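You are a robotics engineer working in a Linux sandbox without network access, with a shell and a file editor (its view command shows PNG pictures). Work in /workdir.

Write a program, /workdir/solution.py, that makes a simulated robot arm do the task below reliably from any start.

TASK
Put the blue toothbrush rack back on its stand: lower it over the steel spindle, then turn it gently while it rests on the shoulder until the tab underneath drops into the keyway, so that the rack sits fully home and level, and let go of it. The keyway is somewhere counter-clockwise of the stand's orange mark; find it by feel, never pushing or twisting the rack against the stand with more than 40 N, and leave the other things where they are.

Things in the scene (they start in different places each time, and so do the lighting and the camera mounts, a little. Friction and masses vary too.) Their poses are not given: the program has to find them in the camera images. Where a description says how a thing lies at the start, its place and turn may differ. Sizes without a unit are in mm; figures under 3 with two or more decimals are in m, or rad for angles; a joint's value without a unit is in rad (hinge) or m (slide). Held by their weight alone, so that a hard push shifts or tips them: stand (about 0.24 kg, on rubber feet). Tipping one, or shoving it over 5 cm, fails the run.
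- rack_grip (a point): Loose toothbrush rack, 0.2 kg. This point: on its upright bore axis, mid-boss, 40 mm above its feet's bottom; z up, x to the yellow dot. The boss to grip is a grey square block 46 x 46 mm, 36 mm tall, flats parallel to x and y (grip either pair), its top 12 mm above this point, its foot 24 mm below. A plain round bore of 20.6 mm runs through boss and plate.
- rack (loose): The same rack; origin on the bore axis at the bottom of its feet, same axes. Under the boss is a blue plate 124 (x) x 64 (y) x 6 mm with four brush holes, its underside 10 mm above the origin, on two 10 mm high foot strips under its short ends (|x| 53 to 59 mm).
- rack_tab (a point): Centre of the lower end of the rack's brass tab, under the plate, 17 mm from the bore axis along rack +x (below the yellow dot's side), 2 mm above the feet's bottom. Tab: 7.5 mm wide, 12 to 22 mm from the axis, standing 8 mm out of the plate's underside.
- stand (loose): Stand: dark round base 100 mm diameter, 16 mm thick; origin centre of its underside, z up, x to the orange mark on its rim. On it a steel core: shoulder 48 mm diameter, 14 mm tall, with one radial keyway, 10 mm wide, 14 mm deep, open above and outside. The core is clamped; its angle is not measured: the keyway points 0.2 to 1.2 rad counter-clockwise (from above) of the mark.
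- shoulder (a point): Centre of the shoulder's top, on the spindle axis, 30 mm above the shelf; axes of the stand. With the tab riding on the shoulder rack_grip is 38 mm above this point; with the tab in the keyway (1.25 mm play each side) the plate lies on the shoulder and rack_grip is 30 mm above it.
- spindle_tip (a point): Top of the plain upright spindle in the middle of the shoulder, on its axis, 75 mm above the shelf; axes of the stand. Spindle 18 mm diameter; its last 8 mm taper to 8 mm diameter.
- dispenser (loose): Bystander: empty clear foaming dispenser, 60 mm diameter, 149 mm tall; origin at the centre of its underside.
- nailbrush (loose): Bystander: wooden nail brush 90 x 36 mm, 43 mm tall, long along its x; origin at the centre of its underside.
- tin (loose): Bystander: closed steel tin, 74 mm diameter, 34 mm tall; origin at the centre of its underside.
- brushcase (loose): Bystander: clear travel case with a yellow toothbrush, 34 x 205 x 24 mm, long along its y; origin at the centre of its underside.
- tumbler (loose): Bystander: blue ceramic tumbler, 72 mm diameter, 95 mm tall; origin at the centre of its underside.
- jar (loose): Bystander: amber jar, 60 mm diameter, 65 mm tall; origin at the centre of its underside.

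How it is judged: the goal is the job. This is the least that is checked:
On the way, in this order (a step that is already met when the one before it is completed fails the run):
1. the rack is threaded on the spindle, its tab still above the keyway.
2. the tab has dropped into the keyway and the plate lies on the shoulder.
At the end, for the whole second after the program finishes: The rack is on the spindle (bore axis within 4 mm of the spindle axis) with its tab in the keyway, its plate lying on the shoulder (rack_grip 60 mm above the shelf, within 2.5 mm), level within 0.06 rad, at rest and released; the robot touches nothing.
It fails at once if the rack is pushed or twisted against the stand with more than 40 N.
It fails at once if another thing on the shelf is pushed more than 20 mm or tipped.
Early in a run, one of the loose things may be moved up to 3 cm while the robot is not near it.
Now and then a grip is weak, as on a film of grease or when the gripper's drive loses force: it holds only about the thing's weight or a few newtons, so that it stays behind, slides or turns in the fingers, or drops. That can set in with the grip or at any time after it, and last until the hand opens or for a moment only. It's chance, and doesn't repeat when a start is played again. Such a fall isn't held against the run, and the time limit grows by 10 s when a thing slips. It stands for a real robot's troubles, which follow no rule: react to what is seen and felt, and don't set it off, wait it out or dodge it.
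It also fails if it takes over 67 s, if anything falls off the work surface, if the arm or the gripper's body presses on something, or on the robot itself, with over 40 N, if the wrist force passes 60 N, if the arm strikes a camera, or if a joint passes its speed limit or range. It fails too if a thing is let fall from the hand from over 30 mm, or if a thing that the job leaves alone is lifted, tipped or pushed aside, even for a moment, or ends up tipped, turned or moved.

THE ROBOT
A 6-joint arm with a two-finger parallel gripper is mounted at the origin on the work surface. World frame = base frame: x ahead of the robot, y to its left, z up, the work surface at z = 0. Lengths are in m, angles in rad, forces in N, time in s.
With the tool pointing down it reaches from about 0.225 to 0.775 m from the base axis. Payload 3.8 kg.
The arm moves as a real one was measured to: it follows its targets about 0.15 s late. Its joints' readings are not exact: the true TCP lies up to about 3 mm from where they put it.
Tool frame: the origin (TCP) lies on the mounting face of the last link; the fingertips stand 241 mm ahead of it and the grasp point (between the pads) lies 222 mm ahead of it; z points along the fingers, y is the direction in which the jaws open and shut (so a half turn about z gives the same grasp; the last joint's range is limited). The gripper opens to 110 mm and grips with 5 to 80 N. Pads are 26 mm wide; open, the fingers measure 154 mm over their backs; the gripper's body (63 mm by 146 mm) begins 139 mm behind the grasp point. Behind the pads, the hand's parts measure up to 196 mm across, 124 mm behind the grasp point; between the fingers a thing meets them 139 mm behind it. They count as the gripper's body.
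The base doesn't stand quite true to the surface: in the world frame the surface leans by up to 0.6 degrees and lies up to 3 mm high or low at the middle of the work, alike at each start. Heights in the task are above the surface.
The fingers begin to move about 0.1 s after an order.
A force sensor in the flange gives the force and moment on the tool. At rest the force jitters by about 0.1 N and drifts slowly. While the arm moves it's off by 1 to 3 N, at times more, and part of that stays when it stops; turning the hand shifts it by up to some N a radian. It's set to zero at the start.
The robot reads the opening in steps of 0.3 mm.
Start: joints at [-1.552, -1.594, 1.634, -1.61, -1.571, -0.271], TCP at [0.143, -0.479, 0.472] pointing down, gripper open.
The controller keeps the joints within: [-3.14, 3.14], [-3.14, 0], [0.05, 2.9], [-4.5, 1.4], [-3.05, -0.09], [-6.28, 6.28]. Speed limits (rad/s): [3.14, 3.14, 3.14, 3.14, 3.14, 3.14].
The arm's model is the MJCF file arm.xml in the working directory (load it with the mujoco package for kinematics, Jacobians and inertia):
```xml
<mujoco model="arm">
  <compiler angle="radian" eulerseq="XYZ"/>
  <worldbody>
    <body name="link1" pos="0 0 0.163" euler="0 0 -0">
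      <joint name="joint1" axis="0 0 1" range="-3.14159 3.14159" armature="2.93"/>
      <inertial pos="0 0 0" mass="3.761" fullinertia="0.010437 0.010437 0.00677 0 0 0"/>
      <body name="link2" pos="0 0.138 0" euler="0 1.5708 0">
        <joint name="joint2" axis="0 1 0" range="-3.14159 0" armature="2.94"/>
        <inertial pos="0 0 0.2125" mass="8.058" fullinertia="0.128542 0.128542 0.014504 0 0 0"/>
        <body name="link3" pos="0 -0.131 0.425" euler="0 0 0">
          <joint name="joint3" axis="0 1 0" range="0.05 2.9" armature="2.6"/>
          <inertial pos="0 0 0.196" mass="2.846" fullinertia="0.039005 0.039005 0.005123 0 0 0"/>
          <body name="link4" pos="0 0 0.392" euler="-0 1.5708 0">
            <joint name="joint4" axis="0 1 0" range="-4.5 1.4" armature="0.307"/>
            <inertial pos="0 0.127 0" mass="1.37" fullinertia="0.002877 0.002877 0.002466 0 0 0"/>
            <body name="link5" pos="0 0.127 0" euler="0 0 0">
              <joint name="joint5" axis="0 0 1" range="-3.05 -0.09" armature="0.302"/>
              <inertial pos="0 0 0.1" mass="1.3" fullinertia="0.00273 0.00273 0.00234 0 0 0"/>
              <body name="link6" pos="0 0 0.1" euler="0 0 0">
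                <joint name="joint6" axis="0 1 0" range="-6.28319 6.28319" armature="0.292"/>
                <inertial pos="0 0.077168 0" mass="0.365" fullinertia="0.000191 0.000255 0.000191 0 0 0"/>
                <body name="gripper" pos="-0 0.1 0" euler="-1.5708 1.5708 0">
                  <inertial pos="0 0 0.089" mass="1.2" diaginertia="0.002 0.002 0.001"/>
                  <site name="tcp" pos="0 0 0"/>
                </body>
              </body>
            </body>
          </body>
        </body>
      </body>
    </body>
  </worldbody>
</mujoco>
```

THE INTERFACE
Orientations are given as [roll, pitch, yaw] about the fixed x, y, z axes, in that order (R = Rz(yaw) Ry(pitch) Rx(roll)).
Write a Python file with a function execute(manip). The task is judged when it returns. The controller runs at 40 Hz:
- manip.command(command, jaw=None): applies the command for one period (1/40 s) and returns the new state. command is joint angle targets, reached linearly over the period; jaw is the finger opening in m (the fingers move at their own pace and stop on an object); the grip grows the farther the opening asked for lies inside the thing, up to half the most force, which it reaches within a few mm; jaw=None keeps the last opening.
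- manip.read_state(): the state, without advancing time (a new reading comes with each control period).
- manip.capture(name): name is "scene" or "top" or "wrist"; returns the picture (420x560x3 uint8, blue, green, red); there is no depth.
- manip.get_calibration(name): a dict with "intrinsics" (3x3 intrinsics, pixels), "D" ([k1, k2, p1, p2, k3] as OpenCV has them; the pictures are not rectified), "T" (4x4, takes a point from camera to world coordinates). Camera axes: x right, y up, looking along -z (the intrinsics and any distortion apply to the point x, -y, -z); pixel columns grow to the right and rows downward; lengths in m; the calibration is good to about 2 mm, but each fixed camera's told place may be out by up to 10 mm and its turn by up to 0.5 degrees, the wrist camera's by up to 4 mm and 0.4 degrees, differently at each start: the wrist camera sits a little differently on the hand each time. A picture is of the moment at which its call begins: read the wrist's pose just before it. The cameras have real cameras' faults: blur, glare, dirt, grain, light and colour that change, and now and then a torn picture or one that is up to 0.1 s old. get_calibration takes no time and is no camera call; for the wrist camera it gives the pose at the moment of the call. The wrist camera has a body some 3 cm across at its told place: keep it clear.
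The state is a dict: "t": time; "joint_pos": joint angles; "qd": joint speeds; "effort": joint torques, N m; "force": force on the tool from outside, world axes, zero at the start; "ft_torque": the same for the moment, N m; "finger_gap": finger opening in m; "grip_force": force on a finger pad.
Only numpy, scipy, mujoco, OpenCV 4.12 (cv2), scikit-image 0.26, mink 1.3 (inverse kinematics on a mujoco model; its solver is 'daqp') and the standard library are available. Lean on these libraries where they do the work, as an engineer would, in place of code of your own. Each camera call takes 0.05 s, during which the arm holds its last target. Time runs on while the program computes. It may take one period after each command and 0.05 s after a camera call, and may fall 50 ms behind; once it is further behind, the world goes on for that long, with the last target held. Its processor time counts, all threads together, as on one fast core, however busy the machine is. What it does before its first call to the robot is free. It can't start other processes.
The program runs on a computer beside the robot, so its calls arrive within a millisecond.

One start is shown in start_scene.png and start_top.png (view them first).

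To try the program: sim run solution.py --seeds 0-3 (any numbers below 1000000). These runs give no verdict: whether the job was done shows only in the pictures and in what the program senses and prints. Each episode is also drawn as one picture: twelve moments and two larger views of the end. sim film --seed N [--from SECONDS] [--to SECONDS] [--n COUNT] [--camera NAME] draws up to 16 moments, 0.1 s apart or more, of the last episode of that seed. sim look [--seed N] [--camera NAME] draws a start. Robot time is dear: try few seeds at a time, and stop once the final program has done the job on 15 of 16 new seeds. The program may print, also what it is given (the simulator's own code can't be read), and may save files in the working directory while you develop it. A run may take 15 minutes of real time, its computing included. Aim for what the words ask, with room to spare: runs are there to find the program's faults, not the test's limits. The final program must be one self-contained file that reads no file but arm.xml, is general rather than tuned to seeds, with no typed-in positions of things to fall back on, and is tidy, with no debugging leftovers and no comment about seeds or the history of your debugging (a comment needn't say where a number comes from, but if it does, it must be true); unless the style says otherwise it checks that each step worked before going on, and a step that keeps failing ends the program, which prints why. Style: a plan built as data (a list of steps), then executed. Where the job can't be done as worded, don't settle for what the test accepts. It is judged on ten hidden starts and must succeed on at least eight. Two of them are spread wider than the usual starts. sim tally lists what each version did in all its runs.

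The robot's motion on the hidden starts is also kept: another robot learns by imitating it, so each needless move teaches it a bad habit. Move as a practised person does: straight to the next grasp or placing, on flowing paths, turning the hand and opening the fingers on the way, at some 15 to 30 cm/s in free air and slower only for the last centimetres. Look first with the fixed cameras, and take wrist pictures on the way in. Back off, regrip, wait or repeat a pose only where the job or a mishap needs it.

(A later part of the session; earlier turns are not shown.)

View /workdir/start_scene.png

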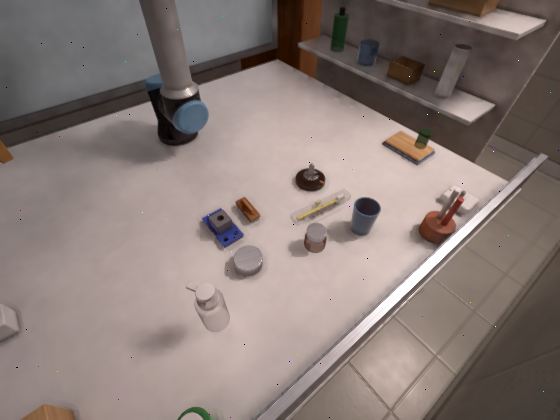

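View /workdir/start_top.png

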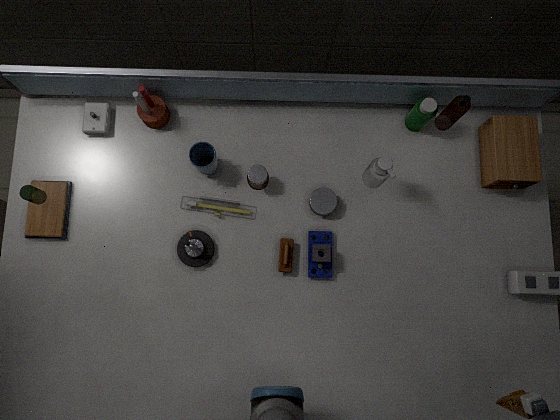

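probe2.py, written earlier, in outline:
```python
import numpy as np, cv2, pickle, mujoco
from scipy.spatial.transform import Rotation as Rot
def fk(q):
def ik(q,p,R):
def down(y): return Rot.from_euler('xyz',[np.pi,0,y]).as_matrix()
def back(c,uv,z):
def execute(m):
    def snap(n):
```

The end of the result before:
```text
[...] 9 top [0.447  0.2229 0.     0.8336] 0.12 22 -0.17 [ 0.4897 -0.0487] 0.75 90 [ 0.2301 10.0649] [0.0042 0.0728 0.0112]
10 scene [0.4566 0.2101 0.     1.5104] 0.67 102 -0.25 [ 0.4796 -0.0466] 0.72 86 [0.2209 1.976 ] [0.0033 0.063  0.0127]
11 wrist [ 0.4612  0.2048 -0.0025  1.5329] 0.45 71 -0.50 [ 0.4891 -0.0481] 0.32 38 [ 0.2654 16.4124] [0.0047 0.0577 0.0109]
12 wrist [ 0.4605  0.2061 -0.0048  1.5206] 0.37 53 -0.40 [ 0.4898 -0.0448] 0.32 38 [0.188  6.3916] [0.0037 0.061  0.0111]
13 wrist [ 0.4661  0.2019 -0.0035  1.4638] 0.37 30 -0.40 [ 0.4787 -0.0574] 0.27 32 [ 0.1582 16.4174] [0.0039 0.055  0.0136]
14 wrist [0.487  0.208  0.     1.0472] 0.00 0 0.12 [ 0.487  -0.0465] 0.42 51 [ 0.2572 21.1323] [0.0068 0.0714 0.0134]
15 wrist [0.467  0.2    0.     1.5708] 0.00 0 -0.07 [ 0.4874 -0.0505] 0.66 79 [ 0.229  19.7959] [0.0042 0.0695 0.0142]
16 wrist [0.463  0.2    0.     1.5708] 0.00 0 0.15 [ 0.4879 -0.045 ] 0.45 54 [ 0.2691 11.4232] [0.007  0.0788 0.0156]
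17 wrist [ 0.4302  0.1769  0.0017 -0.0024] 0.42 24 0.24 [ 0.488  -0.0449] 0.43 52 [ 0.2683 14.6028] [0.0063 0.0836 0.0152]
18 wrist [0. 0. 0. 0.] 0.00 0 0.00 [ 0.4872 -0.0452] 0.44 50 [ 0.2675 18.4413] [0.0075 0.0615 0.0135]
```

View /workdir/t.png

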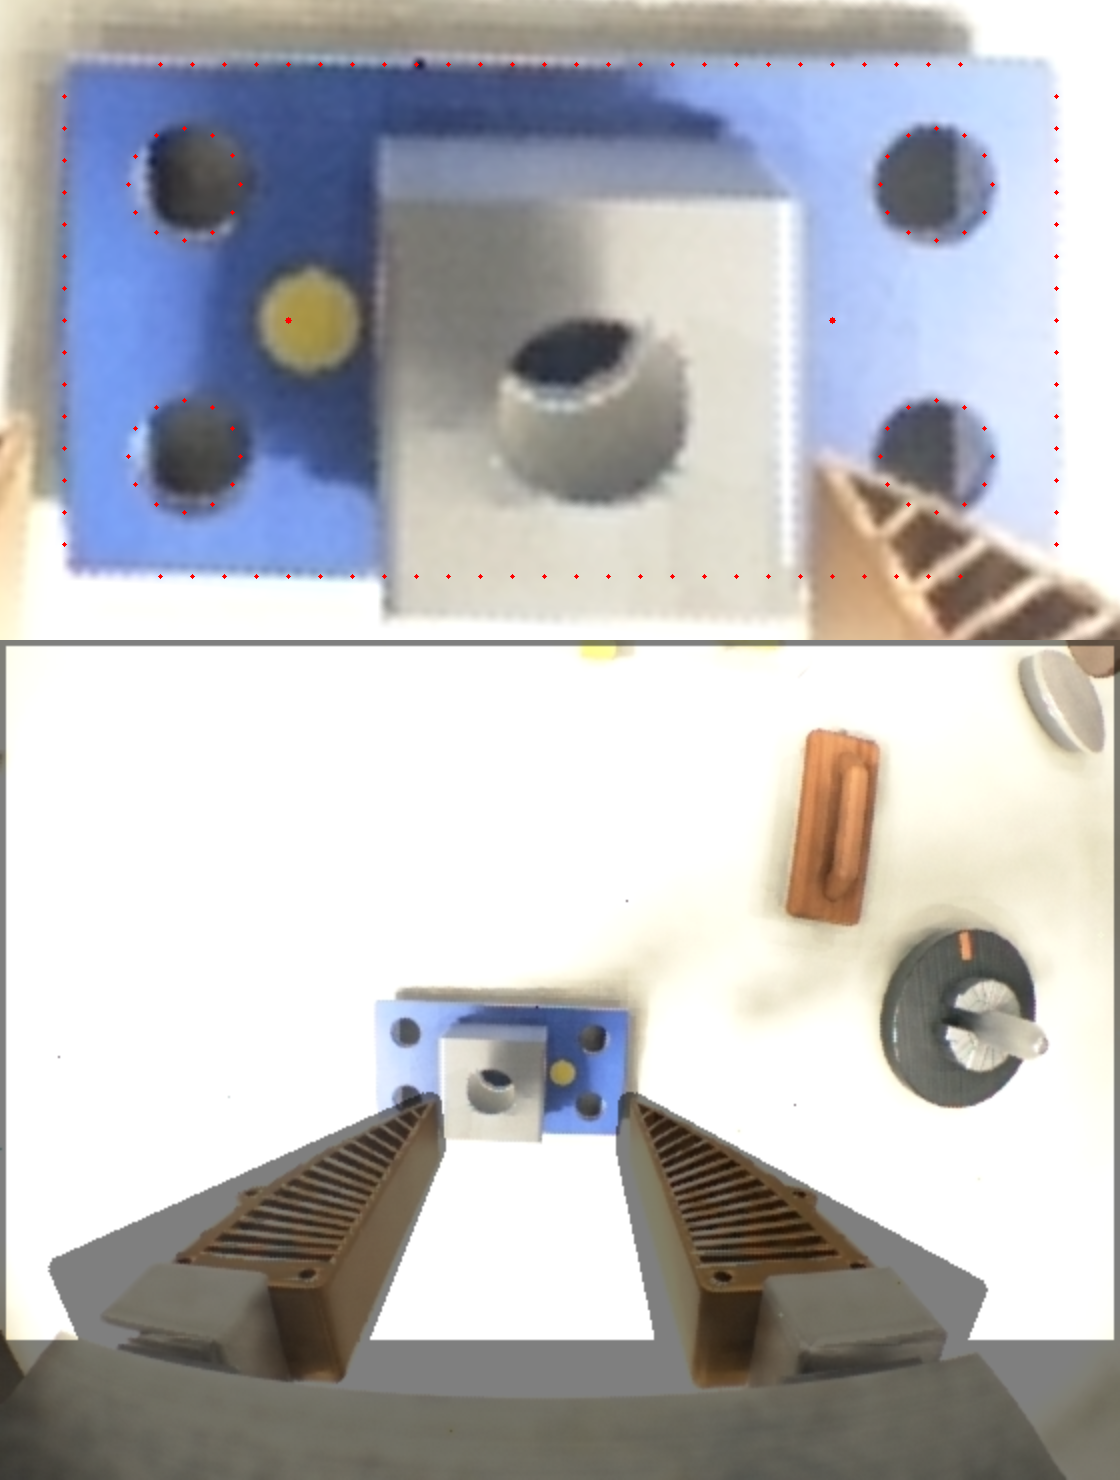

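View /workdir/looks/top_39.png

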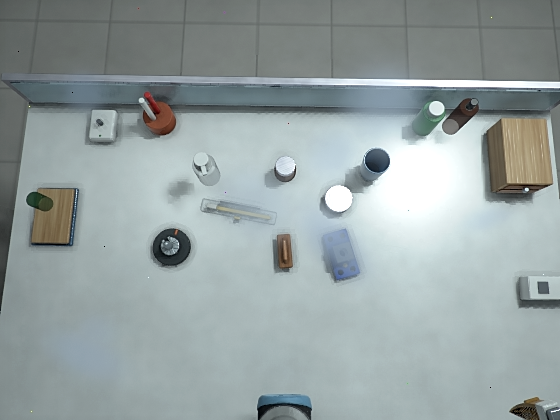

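```bash
cd /workdir; cat > solution.py <<'E'
"""Put the toothbrush rack back on its stand.

The fixed cameras find rack and stand roughly; wrist pictures taken on the way in refine them.
The rack is lowered over the spindle in line with the orange mark and turned counter-clockwise
under a light press until its tab drops into the keyway.

Poses are [x, y, z, roll, pitch, yaw]; lengths in m, angles in rad, forces in N.
The hand frame sits at the grasp point with z up and y along the jaws; the camera is on its -x side.
"""
from collections import Counter, deque
from dataclasses import dataclass
from typing import Callable

import cv2
import mink
import mujoco
import numpy as np
from scipy.spatial.transform import Rotation

cv2.setNumThreads(1)

# ---------------------------------------------------------------- the things

PLATE_HALF, PLATE_Z = (0.062, 0.032), (0.010, 0.016)
BOSS_HALF, BOSS_Z = (0.023, 0.023), (0.016, 0.052)
BORE_RADIUS = 0.0103
HOLE_CENTRE, HOLE_RADIUS = (0.046, 0.017), 0.0075
DOT_X = 0.032
BASE_RADIUS, BASE_Z = 0.050, (0.0, 0.016)
MARK_RADII = np.linspace(0.037, 0.047, 5)
KEYWAY_LAST = 1.2           # farthest the keyway lies from the mark

# Heights of the rack's feet above the shelf.
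CARRY_Z = 0.165             # clears the tallest bystander
HOVER_Z = 0.088             # clears the spindle
RIDING_Z = 0.028            # tab on the shoulder
HOME_Z = 0.020              # plate on the shoulder

# ---------------------------------------------------------------- the robot

PERIOD = 0.025
LAG = 0.12
GRASP_REACH = 0.222         # from the flange to the grasp point
FINGER_SECTIONS = ((-0.019, 0.010, 0.002), (0.032, 0.013, 0.016), (0.082, 0.015, 0.034), (0.122, 0.020, 0.050))
BODY_ROW = 350              # the gripper's body fills the wrist picture from about this row down
WORK_AREA = np.array([0.2, -0.5]), (0.6, 1.0)       # corner and size

SPEED, ACCELERATION = 0.30, 0.9
TURN_SPEED, TURN_ACCELERATION = 1.6, 4.5
JOINT_SPEED = 2.6
WRIST_RANGE = 6.1

GRIP_Z = 0.041              # grasp point above the rack's feet
JAW_OPEN, JAW_SHUT = 0.076, 0.034
PRESS = 5.0
SEARCH_RATE = 0.3
LOOK_EVERY = 0.3


def wrap(angle):
    return (angle + np.pi) % (2 * np.pi) - np.pi


def to_matrix(pose):
    matrix = np.eye(4)
    matrix[:3, :3] = Rotation.from_euler("xyz", pose[3:]).as_matrix()
    matrix[:3, 3] = pose[:3]
    return matrix


def to_pose(matrix):
    return np.r_[matrix[:3, 3], Rotation.from_matrix(matrix[:3, :3]).as_euler("xyz")]


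def upright(x, y, z, yaw):
    return np.array([x, y, z, 0.0, 0.0, yaw])


def raised(pose, height):
    return pose + upright(0, 0, height, 0)


def apart(a, b):
    """Horizontal distance between two poses."""
    return np.hypot(*(a[:2] - b[:2]))


def transform(matrix, points):
    return points @ matrix[:3, :3].T + matrix[:3, 3]


def box_corners(half, heights):
    return np.array([(i * half[0], j * half[1], z) for i in (-1, 1) for j in (-1, 1) for z in heights])


def limited(vector, length):
    return vector * min(1.0, length / (np.linalg.norm(vector) + 1e-12))


# ---------------------------------------------------------------- edge models
# One row per edge point: x, y, outward normal (2), foot and top of the wall there,
# the picture channel it shows in, and the sign of that channel's step outwards (0: either).

BLUE, LIGHT = 0, 1


def circle_edges(centre, radius, count, *rest, hole=False):
    angles = np.arange(count) * 2 * np.pi / count
    normals = np.c_[np.cos(angles), np.sin(angles)]
    return np.c_[centre + radius * normals, -normals if hole else normals, np.tile(rest, (count, 1))]


def box_edges(half, reach, *rest):
    rows = []
    for side in (-1, 1):
        rows += [(side * half[0], y, side, 0, *rest) for y in np.arange(-reach[1], reach[1] + 1e-6, 0.004)]
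        rows += [(x, side * half[1], 0, side, *rest) for x in np.arange(-reach[0], reach[0] + 1e-6, 0.004)]
    return np.array(rows)


RACK_EDGES = np.vstack(
    [box_edges(PLATE_HALF, (0.050, 0.028), *PLATE_Z, BLUE, -1),
     box_edges(BOSS_HALF, (0.018, 0.018), BOSS_Z[1], BOSS_Z[1], LIGHT, 0),
     circle_edges((0, 0), BORE_RADIUS, 20, BOSS_Z[1], BOSS_Z[1], LIGHT, 0)]
    + [circle_edges(np.multiply(HOLE_CENTRE, (i, j)), HOLE_RADIUS, 10, *look, hole=True)
       for i in (-1, 1) for j in (-1, 1) for look in ((*PLATE_Z, BLUE, -1), (PLATE_Z[1], PLATE_Z[1], LIGHT, 0))])
STAND_EDGES = circle_edges((0, 0), BASE_RADIUS, 120, *BASE_Z, LIGHT, 1)
PLATE, BOSS = box_corners(PLATE_HALF, (0.0, PLATE_Z[1])), box_corners(BOSS_HALF, BOSS_Z)

# ---------------------------------------------------------------- vision

PLAN_PIXEL = 0.004
KERNEL_X, KERNEL_Y = np.meshgrid(*[np.arange(-21, 22) * PLAN_PIXEL] * 2)
FIXED = 1e-5                # the spread of something that is known


@dataclass
class Sighting:
    pose: np.ndarray
    support: float = 0.0    # share of the model's edge points in view that lie on an edge in the picture
    points: int = 0         # how many do

    @property
    def good(self):
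        return self.support > 0.4 and self.points >= 30


def best(sightings):
    return max(sightings, key=lambda s: s.support * s.points, default=Sighting(np.zeros(6)))


def contrast(feature, seen, inner, outer):
    """At every place, the feature's mean over the inner shape less that over the outer one."""
    def mean(shape, default):
        kernel = shape.astype(np.float32) / shape.sum()
        total, share = (cv2.filter2D(a, -1, kernel, borderType=cv2.BORDER_CONSTANT) for a in (feature * seen, seen))
        return (total + 0.1 * default) / (share + 0.1)
    return mean(inner, 0.0) - mean(outer, 0.3)


def peaks(scores, count=3):
    """Row and column of the highest few local maxima."""
    tops = np.argwhere((scores == cv2.dilate(scores, np.ones((7, 7)))) & (scores > max(0.05, 0.5 * scores.max())))
    return sorted(tops, key=lambda at: -scores[tuple(at)])[:count]


def sample(image, pixels, method=cv2.INTER_LINEAR):
    return cv2.remap(image, pixels.astype(np.float32), None, method)


class Picture:
    """A camera picture with its calibration and a mask of what is not hidden."""

    def __init__(self, image, calibration):
        self.K, self.D = calibration["intrinsics"], calibration["D"]
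        self.eye = calibration["T"][:3, 3]
        self.to_camera = np.diag([1.0, -1.0, -1.0, 1.0]) @ np.linalg.inv(calibration["T"])
        self.colour = cv2.GaussianBlur(image.astype(np.float32), (0, 0), 0.8)
        self.channels = cv2.transform(self.colour, np.array([[1, -0.5, -0.5], [0.25, 0.5, 0.25]]))
        self.clear = np.zeros(image.shape[:2], np.uint8)
        self.clear[3:-3, 3:-3] = 1

    def project(self, points):
        local = transform(self.to_camera, points.reshape(-1, 3))
        local[:, 2] = np.maximum(local[:, 2], 0.02)
        pixels = cv2.projectPoints(local, np.zeros(3), np.zeros(3), self.K, self.D)[0]
        return np.clip(pixels, -2000, 2000).reshape(points.shape[:-1] + (2,))

    def without(self, corners, margin):
        """The mask less the convex body with these corners and `margin` pixels around it."""
        mask = self.clear.copy()
        hull = cv2.convexHull(np.rint(self.project(corners)).astype(np.int32))
        cv2.fillConvexPoly(mask, hull, 0)
        cv2.polylines(mask, [hull], True, 0, 2 * margin)
        return mask

    def plan_view(self, corner, size, z):
        """Blueness, darkness and visibility over a level rectangle; rows run along y, columns along x."""
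        grid = np.array([[PLAN_PIXEL, 0, corner[0]], [0, PLAN_PIXEL, corner[1]], [0, 0, z], [0, 0, 1]])
        shape = tuple(int(s / PLAN_PIXEL) for s in size)
        pixels = cv2.initUndistortRectifyMap(self.K, self.D, np.linalg.inv(self.to_camera[:3] @ grid),
                                             np.eye(3), shape, cv2.CV_32FC2)[0]
        colour = sample(self.colour, pixels)
        seen = sample(self.clear, pixels, cv2.INTER_NEAREST) > 0
        if seen.any():
            colour[~seen] = np.percentile(colour[seen], 70, axis=0)
        shelf = cv2.medianBlur(colour.astype(np.uint8), 61)
        ratio = np.log((colour + 6) / (shelf + 6.0)).astype(np.float32)
        blueness = np.tanh(np.maximum(ratio[..., 0] - ratio[..., 1:].mean(axis=2), 0) / 0.3)
        darkness = np.tanh(np.maximum(-ratio.max(axis=2), 0) / 0.7) * (1 - 0.6 * blueness)
        return blueness, darkness, seen.astype(np.float32)

    def fit_edges(self, edges, pose, spread, reaches, boss=False):
        """Refine a pose so that the model's edges fall on the picture's.

        `spread` is how far the start may be out along and about the thing's own axes, and by how
        many pixels blur and glare may widen it; `reaches` is how many pixels each round looks to
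        either side of an edge. With `boss`, edges behind the rack's boss are left out.
        """
        matrix = to_matrix(pose)
        channel, sign = edges[:, 6].astype(int), edges[:, 7]
        rows = np.arange(len(edges))
        stiffness = 1 / np.square(spread)
        moved = np.zeros(7)
        for reach in reaches:
            eye = transform(np.linalg.inv(matrix), self.eye)
            wall_seen = np.sum((eye[:2] - edges[:, :2]) * edges[:, 2:4], axis=1) > 0
            points = np.c_[edges[:, :2], np.where(wall_seen, edges[:, 4], edges[:, 5])]
            nudged = self.project(transform(matrix, points + 1e-4 * np.eye(4, 3, -1)[:, None]))
            pixels, slope = nudged[0], (nudged[1:] - nudged[0]) / 1e-4
            along = slope[1] * edges[:, 2:3] - slope[0] * edges[:, 3:4]
            normal = np.c_[-along[:, 1], along[:, 0]] / (np.linalg.norm(along, axis=1, keepdims=True) + 1e-9)

            visible = sample(self.clear, pixels[None], cv2.INTER_NEAREST)[0] > 0
            if boss:
                beside = sample(self.without(transform(matrix, BOSS), 2), pixels[None], cv2.INTER_NEAREST)[0] > 0
                visible &= beside | (points[:, 2] == BOSS_Z[1])

            offsets = np.arange(-reach - 1, reach + 1.1, 0.5)
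            probes = pixels[:, None] + offsets[None, :, None] * normal[:, None]
            profile = sample(self.channels, probes)[rows, :, channel]
            step = profile[:, 2:] - profile[:, :-2]
            step = np.where(sign[:, None] == 0, np.abs(step), step * sign[:, None])
            appeal = sample(self.clear, probes[:, 1:-1], cv2.INTER_NEAREST) * (1 - 0.4 * np.abs(offsets[1:-1]) / reach)
            peak = 1 + np.argmax((step * appeal)[:, 1:-1], axis=1)
            before, top, after = (step[rows, peak + k] for k in (-1, 0, 1))
            bend = np.minimum(before - 2 * top + after, -1e-6)
            error = offsets[1:-1][peak] + np.clip(0.25 * (before - after) / bend, -0.5, 0.5) - moved[6] * np.abs(sign)
            found = visible & (top > 2.0) & (top >= np.maximum(before, after))
            if found.sum() < 15:
                return Sighting(pose)

            shift = np.einsum("knc,nc->nk", slope, normal)
            jacobian = np.c_[shift, np.cross(points, shift), np.abs(sign)]
            update = np.zeros(7)
            for scale in np.geomspace(2 * reach, reach / 2, 5):
                weighted = jacobian.T * found / (1 + ((error - jacobian @ update) / scale) ** 2) ** 2
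                update = np.linalg.solve(weighted @ jacobian + np.diag(stiffness),
                                         weighted @ error - stiffness * moved)
            moved += update
            matrix = matrix @ to_matrix(update[:6])
        on_edge = int(np.sum(found & (np.abs(error - jacobian @ update) < 0.8)))
        return Sighting(to_pose(matrix), on_edge / visible.sum(), on_edge)

    def fit_rack(self, pose, height=FIXED, roll=FIXED, pitch=FIXED):
        return self.fit_edges(RACK_EDGES, pose, (0.02, 0.02, height, roll, pitch, 0.3, 0.5), (7, 4, 2, 2), boss=True)

    def fit_stand(self, pose):
        return self.fit_edges(STAND_EDGES, pose, (0.02, 0.02, FIXED, FIXED, FIXED, FIXED, 0.5), (6, 3, 2))

    def find_rack(self, corner, size, z, yaws, height=FIXED):
        """The upright rack within a rectangle; its yaw is good to a half turn."""
        blueness, _, seen = self.plan_view(corner, size, z + PLATE_Z[1])
        scores = []
        for yaw in yaws:
            x = np.abs(KERNEL_X * np.cos(yaw) + KERNEL_Y * np.sin(yaw)) - PLATE_HALF[0]
            y = np.abs(KERNEL_Y * np.cos(yaw) - KERNEL_X * np.sin(yaw)) - PLATE_HALF[1]
            outside = np.maximum(x, y)
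            ends, border = (outside < 0) & (x > -0.036), (outside > 0.002) & (outside < 0.016)
            scores.append(contrast(blueness, seen, ends, border))
        scores = np.array(scores)
        return best([self.fit_rack(upright(*(corner + PLAN_PIXEL * np.array([col, row])), z,
                                           yaws[scores[:, row, col].argmax()]), height)
                     for row, col in peaks(scores.max(axis=0))])

    def find_stand(self, corner, size, z):
        """The stand within a rectangle, without its yaw."""
        _, darkness, seen = self.plan_view(corner, size, z + BASE_Z[1])
        radius = np.hypot(KERNEL_X, KERNEL_Y) - BASE_RADIUS
        scores = contrast(darkness, seen, (radius > -0.018) & (radius < 0), (radius > 0.003) & (radius < 0.016))
        return best([self.fit_stand(upright(*(corner + PLAN_PIXEL * np.array([col, row])), z, 0))
                     for row, col in peaks(scores)])

    def dot_vote(self, pose):
        """Positive if the yellow dot is on the +x side of this rack pose, negative if opposite."""
        spots = np.array([[(side * (DOT_X + dx), dy, PLATE_Z[1]) for dx in (0, 0.002) for dy in (-0.002, 0.002)]
                          for side in (1, -1)])
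        matrix = to_matrix(pose)
        pixels = self.project(transform(matrix, spots))
        seen = sample(self.without(transform(matrix, BOSS), 1), pixels, cv2.INTER_NEAREST).all(axis=1)
        colour = np.log(sample(self.colour, pixels).mean(axis=1) + 6)
        yellowness = np.clip(colour[:, 1:].mean(axis=1) - colour[:, 0], -0.4, 0.4) * seen
        return yellowness[0] - yellowness[1]

    def find_mark(self, pose):
        """Direction of the stand's orange mark, or None if it does not stand out."""
        angles = np.arange(180) * np.pi / 90
        spokes = MARK_RADII[None, :, None] * np.c_[np.cos(angles), np.sin(angles), 0 * angles][:, None]
        pixels = self.project(pose[:3] + (0, 0, BASE_Z[1]) + spokes)
        seen = sample(self.clear, pixels, cv2.INTER_NEAREST).all(axis=1)
        colour = sample(self.colour, pixels)
        orange = np.sort(colour[..., 2] - colour[..., 0], axis=1)[:, :4].mean(axis=1)
        ridge = orange - np.maximum(np.roll(orange, 6), np.roll(orange, -6))
        ridge *= seen & np.roll(seen, 6) & np.roll(seen, -6)
        peak = ridge.argmax()
        near = np.abs(wrap(angles - angles[peak])) < 0.15
        if ridge[peak] < 2.5 * (ridge[~near].max() + 3):
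            return None
        return np.angle(np.sum(np.maximum(ridge[near] - 0.4 * ridge[peak], 0) * np.exp(1j * angles[near])))


def around(pose, half=0.12):
    """Corner and size of a square about a pose."""
    return pose[:2] - half, (2 * half, 2 * half)


# ---------------------------------------------------------------- motion

class Arm:
    """Steers a frame fixed to the hand along smooth paths, one control period at a time."""

    HAND = to_matrix([0, 0, GRASP_REACH, np.pi, 0, 0])      # in the TCP frame

    def __init__(self, manip):
        self.manip = manip
        model = mujoco.MjModel.from_xml_path("arm.xml")
        self.commanded, self.sensed = mink.Configuration(model), mink.Configuration(model)
        self.task = mink.FrameTask("tcp", "site", position_cost=1.0, orientation_cost=1.0)
        self.limits = [mink.ConfigurationLimit(model)]
        self.state = manip.read_state()
        self.commanded.update(self.state["joint_pos"])
        self.velocity = np.zeros(6)
        self.jaw = None
        self.wrenches = deque(maxlen=8)
        self.steer(np.eye(4))

    @property
    def time(self):
        return self.state["t"]

    def hand_of(self, configuration):
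        return configuration.get_transform_frame_to_world("tcp", "site").as_matrix() @ self.HAND

    def hand(self):
        """The hand frame as the joints read."""
        self.sensed.update(self.state["joint_pos"])
        return self.hand_of(self.sensed)

    def actual(self):
        """Pose of the steered frame as the joints read."""
        return to_pose(self.hand() @ self.frame)

    def steer(self, frame):
        """From now on steer this frame, given in the hand frame."""
        self.frame = frame
        self.pose = to_pose(self.hand_of(self.commanded) @ frame)

    def turn_to(self, goal, then=0.0):
        """The shortest turn to the goal's yaw that keeps the last joint in range, also over `then` more."""
        swing = wrap(np.arctan2(goal[1], goal[0]) - np.arctan2(self.pose[1], self.pose[0]))
        turns = wrap(goal[5] - self.pose[5]) + 2 * np.pi * np.array([0, -1, 1])
        joint = self.commanded.q[5] + swing - turns
        allowed = np.maximum(np.abs(joint), np.abs(joint - then)) < WRIST_RANGE
        return min(turns[allowed], key=abs)

    def glide(self, goal, speed=SPEED, turn=None):
        """One period towards a goal, braking so as to arrive gently. `turn` overrides the way round."""
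        def closing(error, top, acceleration):
            ease = 0.07 * acceleration
            return limited(error * 1e9, min(top, np.sqrt(2 * acceleration * np.linalg.norm(error) + ease ** 2) - ease))

        error = goal - self.pose
        error[5] = wrap(error[5]) if turn is None else turn
        travel_time = np.linalg.norm(error[:2]) / speed + 1e-6
        turn_time = np.linalg.norm(error[3:]) / TURN_SPEED + 1e-6
        across = closing(error[:2], speed * np.clip(1.2 * travel_time / turn_time, 0.5, 1), ACCELERATION)
        vertical = closing(error[2:3], speed, ACCELERATION)
        turning = closing(error[3:], TURN_SPEED * np.clip(1.5 * turn_time / travel_time, 0.3, 1), TURN_ACCELERATION)
        self.move(np.r_[limited(np.r_[across, vertical], speed), turning])

    def move(self, velocity):
        """One period at this velocity, or as near it as the accelerations allow."""
        change = velocity - self.velocity
        self.velocity += np.r_[limited(change[:3], 1.4 * ACCELERATION * PERIOD),
                               limited(change[3:], 1.4 * TURN_ACCELERATION * PERIOD)]
        self.pose = self.pose + self.velocity * PERIOD
        self.task.set_target(mink.SE3.from_matrix(to_matrix(self.pose) @ np.linalg.inv(self.HAND @ self.frame)))
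        start = self.commanded.q
        for _ in range(2):
            rate = mink.solve_ik(self.commanded, [self.task], PERIOD, "daqp", damping=1e-8, limits=self.limits)
            self.commanded.integrate_inplace(rate, PERIOD)
        stride = self.commanded.q - start
        self.commanded.update(start + stride * min(1.0, JOINT_SPEED * PERIOD / (np.abs(stride).max() + 1e-12)))
        self.state = self.manip.command(self.commanded.q, self.jaw)
        self.wrenches.append(np.r_[self.state["force"], self.state["ft_torque"]])

    def hold(self):
        self.move(np.zeros(6))

    def wrench(self, count=2):
        """Force and moment, averaged over the last few periods."""
        return np.mean(list(self.wrenches)[-count:], axis=0)

    def fixed_picture(self, name):
        return Picture(self.manip.capture(name), self.manip.get_calibration(name))

    def wrist_picture(self):
        """A wrist picture with the gripper masked out, and the hand frame at that moment."""
        self.state = self.manip.read_state()
        calibration, hand = self.manip.get_calibration("wrist"), self.hand()
        picture = Picture(self.manip.capture("wrist"), calibration)
        picture.clear[BODY_ROW:] = 0
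        for side in (-1, 1):
            finger = [(x, side * (self.state["finger_gap"] / 2 + y), z)
                      for z, width, back in FINGER_SECTIONS for x in (-width, width) for y in (0, back)]
            picture.clear = picture.without(transform(hand, np.array(finger)), 4)
        return picture, hand


# ---------------------------------------------------------------- the job

class Mishap(Exception):
    """A step did not work."""


class Job:
    """What is known about the scene, and the steps that act on it."""

    def __init__(self, manip):
        self.arm = Arm(manip)
        self.rack = None            # pose when last seen lying free
        self.stand = None           # pose; its yaw is the mark's
        self.marks = []
        self.dot = 0.0              # evidence that the dot is on the +x side of self.rack
        self.zero = np.zeros(6)     # force sensor reading with nothing touched
        self.riding_z = None

    # ---- looking

    def note_mark(self, picture, pose):
        mark = picture.find_mark(pose)
        if mark is not None:
            self.marks.append(mark)
            self.stand[5] = self.marks[0] + np.median(wrap(np.array(self.marks) - self.marks[0]))

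    def note_rack(self, picture, pose):
        """Take over a new rack pose, turned to the side that the dot has been seen on."""
        if self.rack is not None and abs(wrap(pose[5] - self.rack[5])) > np.pi / 2:
            self.dot = -self.dot
        self.dot += picture.dot_vote(pose)
        if self.dot < 0:
            pose, self.dot = to_pose(to_matrix(pose) @ to_matrix(upright(0, 0, 0, np.pi))), -self.dot
        self.rack = pose

    def survey(self):
        """Find rack and stand from above; the scene camera fills in what that leaves in doubt."""
        for name in ("top", "scene"):
            picture = self.arm.fixed_picture(name)
            if self.rack is None:
                seen = picture.find_rack(*WORK_AREA, 0.0, np.arange(8) * np.pi / 8)
                print("DBG", name, "rack", seen)
                if seen.good:
                    self.note_rack(picture, seen.pose)
            if not self.marks:
                seen = picture.find_stand(*WORK_AREA, 0.0)
                print("DBG", name, "stand", seen)
                if seen.good:
                    self.stand = seen.pose
                    self.note_mark(picture, seen.pose)
            if self.rack is not None and self.marks:
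                return
        raise Mishap("the rack was not found" if self.rack is None else "the stand and its mark were not found")

    def watch_rack(self):
        """Look for the free rack near where it was."""
        picture, _ = self.arm.wrist_picture()
        seen = picture.fit_rack(self.rack, height=0.02)
        if seen.support < 0.55:
            seen = best([seen, picture.find_rack(*around(self.rack), self.rack[2], [self.rack[5]], height=0.02)])
        print("DBG %.2f" % self.arm.time, "rack", seen, self.arm.actual()[:3], picture.dot_vote(seen.pose))
        if seen.good:
            self.note_rack(picture, seen.pose)
        return seen.good

    def watch_load(self):
        """Measure where the rack sits in the hand. Returns the picture with the rack masked out."""
        picture, hand = self.arm.wrist_picture()
        expected = to_pose(hand @ self.arm.frame)
        seen = picture.fit_rack(expected, height=0.02, roll=0.1)
        for sag in (0.012, 0.024):
            if seen.support < 0.5:
                seen = best([seen, picture.fit_rack(raised(expected, -sag), height=0.02, roll=0.1)])
        if seen.good:
            held = to_pose(np.linalg.inv(hand) @ to_matrix(seen.pose))
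            print("DBG %.2f" % self.arm.time, "held", held, seen.support, seen.points)
            held[3] *= abs(held[3]) > 0.03
            held[4] = 0.0
            self.arm.steer(to_matrix(held))
        else:
            print("DBG %.2f" % self.arm.time, "held not seen", seen)
        for part in (PLATE, BOSS):
            picture.clear = picture.without(transform(hand @ self.arm.frame, part), 3)
        return picture

    def watch_stand(self, picture):
        """Look for the stand near where it was."""
        seen = picture.fit_stand(self.stand)
        if seen.support < 0.7:
            seen = best([seen, picture.find_stand(*around(self.stand, 0.11), self.stand[2])])
        print("DBG %.2f" % self.arm.time, "stand", seen, self.arm.actual()[:3], picture.find_mark(seen.pose))
        if seen.good:
            self.stand[:2] = seen.pose[:2]
            if abs(self.arm.velocity[5]) < 0.5:
                self.note_mark(picture, seen.pose)
        return seen.good

    # ---- feeling

    def within(self, seconds, failure):
        """Loop for at most this long."""
        end = self.arm.time + seconds
        while self.arm.time < end:
            yield
        raise Mishap(failure)

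    def check_held(self):
        if abs(self.arm.state["finger_gap"] - 2 * BOSS_HALF[0]) > 0.005:
            raise Mishap("the rack is no longer between the fingers")

    def sag(self):
        """How far the rack has slid down out of the fingers."""
        return -self.arm.frame[2, 3] - GRIP_Z

    def contact(self):
        """Upward force, sideways force and twist on the rack.

        The sideways force comes from the moment at the flange, which is far quieter than the force reading.
        """
        wrench = self.arm.wrench() - self.zero
        return wrench[2], np.array([-wrench[4], wrench[3]]) / (GRASP_REACH + GRIP_Z - PLATE_Z[0]), wrench[5]

    def comply(self, descent, turn=0.0, slack=0.5):
        """One period at this rate of descent and turn, giving way to sideways forces above `slack`."""
        self.check_held()
        up, sideways, twist = self.contact()
        if max(up, np.linalg.norm(sideways), abs(twist) / 0.017) > 28:
            raise Mishap("the rack jammed")
        give = limited(0.002 * (sideways - limited(sideways, slack)), 0.012)
        self.arm.move(np.r_[give, -descent, 0, 0, turn])

    # ---- steps

    def grip_pose(self, side):
        return to_pose(to_matrix(self.rack) @ to_matrix(upright(0, 0, GRIP_Z, side * np.pi / 2)))

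    def reach(self):
        """Swing over the rack and down around its boss, with the camera on the side that will lead to the stand."""
        arm = self.arm
        arm.steer(np.eye(4))
        arm.jaw = JAW_OPEN
        leading = np.sin(np.arctan2(*(self.stand[:2] - self.rack[:2])[::-1]) - self.stand[5]) > 0
        yaw = self.grip_pose(-1 if leading else 1)[5]
        level, heights = self.rack[2], []
        sure, next_look = False, 0.0
        for _ in self.within(10, "the wrist camera could not make out the rack"):
            goal = min((self.grip_pose(side) for side in (-1, 1)), key=lambda pose: abs(wrap(pose[5] - yaw)))
            turn, now = arm.turn_to(goal), arm.actual()
            above = now[2] - goal[2]
            if sure and above < 0.004:
                self.stand[2] = self.rack[2] - level
                return
            miss = max(apart(arm.pose, goal), 0.04 * abs(turn))
            height = np.interp(miss, (0.005, 0.012, 0.03, 0.06, 0.25), (0, 0.05, 0.10, 0.15, 0.21))
            arm.glide(raised(goal, height if sure else max(height, 0.045)), SPEED if above > 0.06 else 0.15, turn)
            if miss < 0.08 and not sure and arm.time >= next_look:
                next_look, before = arm.time + LOOK_EVERY, self.rack
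                if self.watch_rack():
                    heights.append(np.clip(self.rack[2], level - 0.008, level + 0.008))
                    self.rack[2] = np.median(heights + [level])
                    sure = above < 0.11 and len(heights) > 1 and apart(before, self.rack) < 0.003

    def grip(self):
        arm = self.arm
        arm.jaw = JAW_SHUT
        goal = min((self.grip_pose(side) for side in (-1, 1)), key=lambda pose: abs(wrap(pose[5] - arm.pose[5])))
        gaps = deque(maxlen=4)
        for _ in self.within(1.5, "the fingers did not close on the boss"):
            arm.glide(goal)
            gaps.append(arm.state["finger_gap"])
            if len(gaps) == 4 and np.ptp(gaps) < 0.0005 and gaps[-1] < JAW_OPEN - 0.015:
                break
        self.check_held()
        arm.steer(np.linalg.inv(arm.hand()) @ to_matrix(self.rack))

    def lift(self):
        """Start upwards and see that the rack comes along."""
        arm = self.arm
        for _ in self.within(2, "the arm did not rise"):
            arm.glide(raised(self.rack, CARRY_Z), 0.15)
            if arm.actual()[2] > self.rack[2] + 0.010:
                break
        self.watch_load()
        self.check_held()
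        if self.sag() > 0.008:
            raise Mishap("the rack stayed behind")

    def carry(self):
        """Arc over to just above the spindle, turning the tab to the mark on the way."""
        arm = self.arm
        sure, sightings, next_look = False, 0, arm.time + 2 * LOOK_EVERY
        for _ in self.within(9, "the wrist camera could not make out the stand"):
            self.check_held()
            turn, now = arm.turn_to(self.stand, KEYWAY_LAST + 0.3), arm.actual()
            miss = max(apart(arm.pose, self.stand), 0.04 * abs(turn))
            above = now[2] - self.stand[2]
            if sure and miss < 0.001 and above < HOVER_Z + 0.025:
                return
            goal = raised(self.stand, np.interp(miss, (0.004, 0.02, 0.05), (HOVER_Z, 0.125, CARRY_Z)))
            if arm.pose[2] < self.stand[2] + 0.06:
                goal[:2], turn = arm.pose[:2], 0.0
            arm.glide(goal, turn=turn)
            if not sure and arm.time >= next_look:
                near, before = apart(now, self.stand) < 0.2, self.stand.copy()
                next_look = arm.time + (1 if near else 2) * LOOK_EVERY
                picture = self.watch_load()
                if near and self.watch_stand(picture):
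                    sightings += 1
                    sure = sightings > 1 and apart(now, self.stand) < 0.008 and apart(before, self.stand) < 0.003

    def thread(self):
        """Lower the rack over the spindle until it rests on the shoulder."""
        arm = self.arm
        for _ in self.within(2, "the arm did not reach the spindle"):
            self.check_held()
            above = arm.actual()[2] - self.stand[2]
            if above < 0.076:
                break
            arm.glide(raised(self.stand, RIDING_Z), np.interp(arm.pose[2] - self.stand[2], (0.08, 0.11), (0.025, 0.15)))
        self.zero = arm.wrench(6)
        for _ in self.within(8, "the rack would not go down the spindle"):
            up, sideways, _ = self.contact()
            above = arm.pose[2] - self.stand[2]
            if up > 0.6 * PRESS and above < RIDING_Z + 0.010:
                break
            descent = np.interp(above, (0.034, 0.040, 0.050, 0.055), (0.007, 0.035, 0.035, 0.02))
            self.comply(descent * np.clip(1 - max(up / PRESS, np.linalg.norm(sideways) / 3), -0.2, 1))
        print("DBG %.2f" % arm.time, "touch", arm.actual() - self.stand)

    def search(self):
        """Turn counter-clockwise under a light press until the rack sinks."""
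        arm = self.arm
        centred = arm.frame.copy()
        centred[1, 3] = 0.0
        arm.steer(centred)
        start = arm.pose[5]
        levels = deque([arm.actual()[2]], maxlen=40)
        for _ in self.within(12, "the keyway was not found"):
            up, _, twist = self.contact()
            z, turned = arm.actual()[2], arm.pose[5] - start
            self.riding_z = np.median(levels)
            if z < self.riding_z - 0.002:
                break
            if turned > KEYWAY_LAST + 0.25:
                raise Mishap("the keyway was not found")
            if up > 0.5 * PRESS:
                levels.append(z)
            rate = SEARCH_RATE * np.clip((up / PRESS - 0.3) / 0.3, 0, 1) * np.clip(2 + twist / 0.08, -0.3, 1)
            self.comply(np.clip(0.0006 * (PRESS - up), -0.005, 0.005), rate, 0.5 + 1.5 * turned)
        print("DBG %.2f" % arm.time, "drop", arm.actual() - self.stand)

    def seat(self):
        """Let the rack down until the plate lies on the shoulder."""
        arm = self.arm
        self.zero[3:5] = arm.wrench(4)[3:5]
        for _ in self.within(4, "the rack would not go home"):
            up, _, twist = self.contact()
            depth = self.riding_z - arm.pose[2]
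            if up > 0.6 * PRESS and depth > 0.0065:
                break
            self.comply((0.015 if depth < 0.0065 else 0.006) * np.clip(1 - up / PRESS, -0.2, 1), np.clip(twist, -0.1, 0.1))
        print("DBG %.2f" % arm.time, "home", arm.actual() - self.stand, self.riding_z - arm.actual()[2])

    def release(self):
        arm = self.arm
        self.rack = arm.actual()
        arm.steer(np.eye(4))
        arm.jaw = JAW_OPEN
        for _ in self.within(1.5, "the fingers did not open"):
            arm.hold()
            if arm.state["finger_gap"] > 2 * BOSS_HALF[0] + 0.008:
                return

    def withdraw(self):
        """Rise clear and see that the rack sits home."""
        arm = self.arm
        goal = raised(arm.pose, 0.08)
        for _ in self.within(2, "the arm did not rise"):
            arm.glide(goal)
            if arm.actual()[2] > goal[2] - 0.002:
                break
        self.watch_rack()
        print("DBG final", self.riding_z - self.rack[2])


@dataclass(frozen=True)
class Step:
    name: str
    run: Callable[[Job], None]


PLAN = [Step(f.__name__, f) for f in (Job.survey, Job.reach, Job.grip, Job.lift, Job.carry, Job.thread, Job.search,
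                                      Job.seat, Job.release, Job.withdraw)]


def execute(manip):
    np.set_printoptions(precision=4, suppress=True, linewidth=200)
    job = Job(manip)
    for step in PLAN:
        try:
            manip.tag = step.name
            print("DBG %.2f" % job.arm.time, step.name)
            step.run(job)
        except Mishap as mishap:
            print(f"{step.name}: {mishap}")
            return
E
cat > dev.py <<'E'
import sys,pickle,time,importlib.util,numpy as np
spec=importlib.util.spec_from_file_location('sol','/workdir/solution.py'); S=importlib.util.module_from_spec(spec); sys.modules['sol']=S; spec.loader.exec_module(S)
class Rec:
    def __init__(s,m): s.m=m; s.log=[]; s.pics=[]; s.tag=''
    def command(s,q,jaw=None):
        st=s.m.command(q,jaw); s.log.append((s.tag,np.array(q),jaw,st)); return st
    def read_state(s): return s.m.read_state()
    def get_calibration(s,n): return s.m.get_calibration(n)
    def capture(s,n):
        st=s.m.read_state(); c=s.m.get_calibration(n); im=s.m.capture(n); s.pics.append((n,im,c,st,s.tag)); return im
def execute(m):
    r=Rec(m)
    try: S.execute(r)
    finally:
        f='rec/%d.pkl'%(time.time()*100%1e8); print('REC',f); pickle.dump((r.pics,r.log),open(f,'wb'))
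E
cat > tr.py <<'E'
import sys,pickle,numpy as np
from probe2 import fk
np.set_printoptions(precision=2,suppress=True,linewidth=200,floatmode='fixed')
pics,log=pickle.load(open(sys.argv[1],'rb')); a,b=float(sys.argv[2]),float(sys.argv[3]); n=int(sys.argv[4]) if len(sys.argv)>4 else 1
for k,(tag,q,jaw,s) in enumerate(log):
    if a<=s['t']<=b and k%n==0:
        p,R=fk(s['joint_pos']); pc,_=fk(q)
        print(tag[:6],'%.3f'%s['t'],(p+R[:,2]*.222)*1e3,'%.3f'%np.arctan2(R[1,0],R[0,0]),'dz%.2f'%((pc-p)[2]*1e3),s['force'],np.round(s['ft_torque']*1e3).astype(int),'%.1f %.0f'%(s['finger_gap']*1e3,s['grip_force']))
E
mkdir -p rec; sim run dev.py --seeds 0
```

```text
seed 0: ran (17.27 s, 0.05 s of it while the program computed)
  peaks (forces smoothed over 0.04 s; joint_speed as a share of its limit): {'wrist_N': 10.42, 'joint_speed': 0.66}
  printed:
    DBG 0.00 survey
    DBG top rack Sighting(pose=array([ 0.4584,  0.1917, -0.    , -0.    ,  0.    ,  1.5111]), support=np.float64(0.6255707762557078), points=137)
    DBG top stand Sighting(pose=array([ 0.4897, -0.0488, -0.    ,  0.    , -0.    , -0.    ]), support=np.float64(0.75), points=90)
    DBG 0.00 reach
    DBG 2.48 rack Sighting(pose=array([ 0.4699,  0.2121, -0.0092,  0.    , -0.    , -1.6446]), support=np.float64(0.35664335664335667), points=51) [0.4138 0.0949 0.217 ] 0.0
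    DBG 2.77 rack Sighting(pose=array([ 0.4573,  0.1937, -0.0034,  0.    , -0.    , -1.614 ]), support=np.float64(0.47), points=94) [0.4428 0.1566 0.1885] 0.8
    DBG 3.08 rack Sighting(pose=array([ 0.4669,  0.207 , -0.0033,  0.    , -0.    , -1.6115]), support=np.float64(0.4696132596685083), points=85) [0.4555 0.1874 0.1294] 0.8
    DBG 3.38 rack Sighting(pose=array([ 0.4682,  0.2094, -0.0053,  0.    , -0.    , -1.6093]), support=np.float64(0.47674418604651164), points=82) [0.4616 0.1995 0.0936] 0.4
    DBG 3.98 grip
    DBG 4.28 lift
    DBG 4.53 held [-0.0009  0.0017 -0.0399  0.0189  0.0001 -1.5647] 0.5079365079365079 64
    DBG 4.53 carry
    DBG 5.12 held [-0.001   0.0016 -0.0405  0.0135  0.     -1.5594] 0.408 51
    DBG 5.72 held [-0.0017  0.0015 -0.0406 -0.0002 -0.     -1.5569] 0.504 63
    DBG 5.72 stand Sighting(pose=array([ 0.4971, -0.054 , -0.0033, -0.    , -0.    ,  0.232 ]), support=np.float64(0.55), points=66) [0.4828 0.0295 0.1612] 0.3269779692525542
    DBG 6.03 held [-0.0028  0.0015 -0.0394 -0.0106 -0.     -1.5597] 0.472 59
    DBG 6.03 stand Sighting(pose=array([ 0.4885, -0.0445, -0.0033,  0.    ,  0.    ,  0.    ]), support=np.float64(0.5735294117647058), points=39) [ 0.4911 -0.0257  0.155 ] None
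    DBG 6.33 held [-0.0025  0.0016 -0.0395 -0.0074  0.     -1.5586] 0.472 59
    DBG 6.33 stand Sighting(pose=array([ 0.4874, -0.0424, -0.0033,  0.    ,  0.    ,  0.232 ]), support=np.float64(0.46511627906976744), points=20) [ 0.4919 -0.0465  0.1133] None
    DBG 6.62 held [-0.0026  0.0016 -0.039  -0.0071 -0.     -1.5611] 0.504 63
    DBG 6.62 stand Sighting(pose=array([ 0.4867, -0.0425, -0.0033,  0.    ,  0.    ,  0.232 ]), support=np.float64(0.7317073170731707), points=30) [ 0.4885 -0.0446  0.0888] None
    DBG 6.78 thread
    DBG 9.80 touch [-0.0002 -0.0013  0.0315  0.      0.0001 -0.    ]
    DBG 9.80 search
    DBG 14.32 drop [ 0.0008 -0.0022  0.0293  0.0006  0.      1.1484]
    DBG 14.32 seat
    DBG 14.97 home [ 0.001  -0.0022  0.0235  0.0002 -0.      1.1129] 0.007824727113364575
    DBG 14.97 release
    DBG 15.15 withdraw
    DBG 15.93 rack Sighting(pose=array([ 0.4865, -0.0451,  0.0212, -0.    ,  0.    ,  1.3431]), support=np.float64(0.48663101604278075), points=91) [ 0.4853 -0.0441  0.1368] 0.7784494
    DBG final 0.006857325755160858
    REC rec/21666396.pkl
seed 0 drawn, picture: /workdir/pics/film_3_0.png
1 run
```

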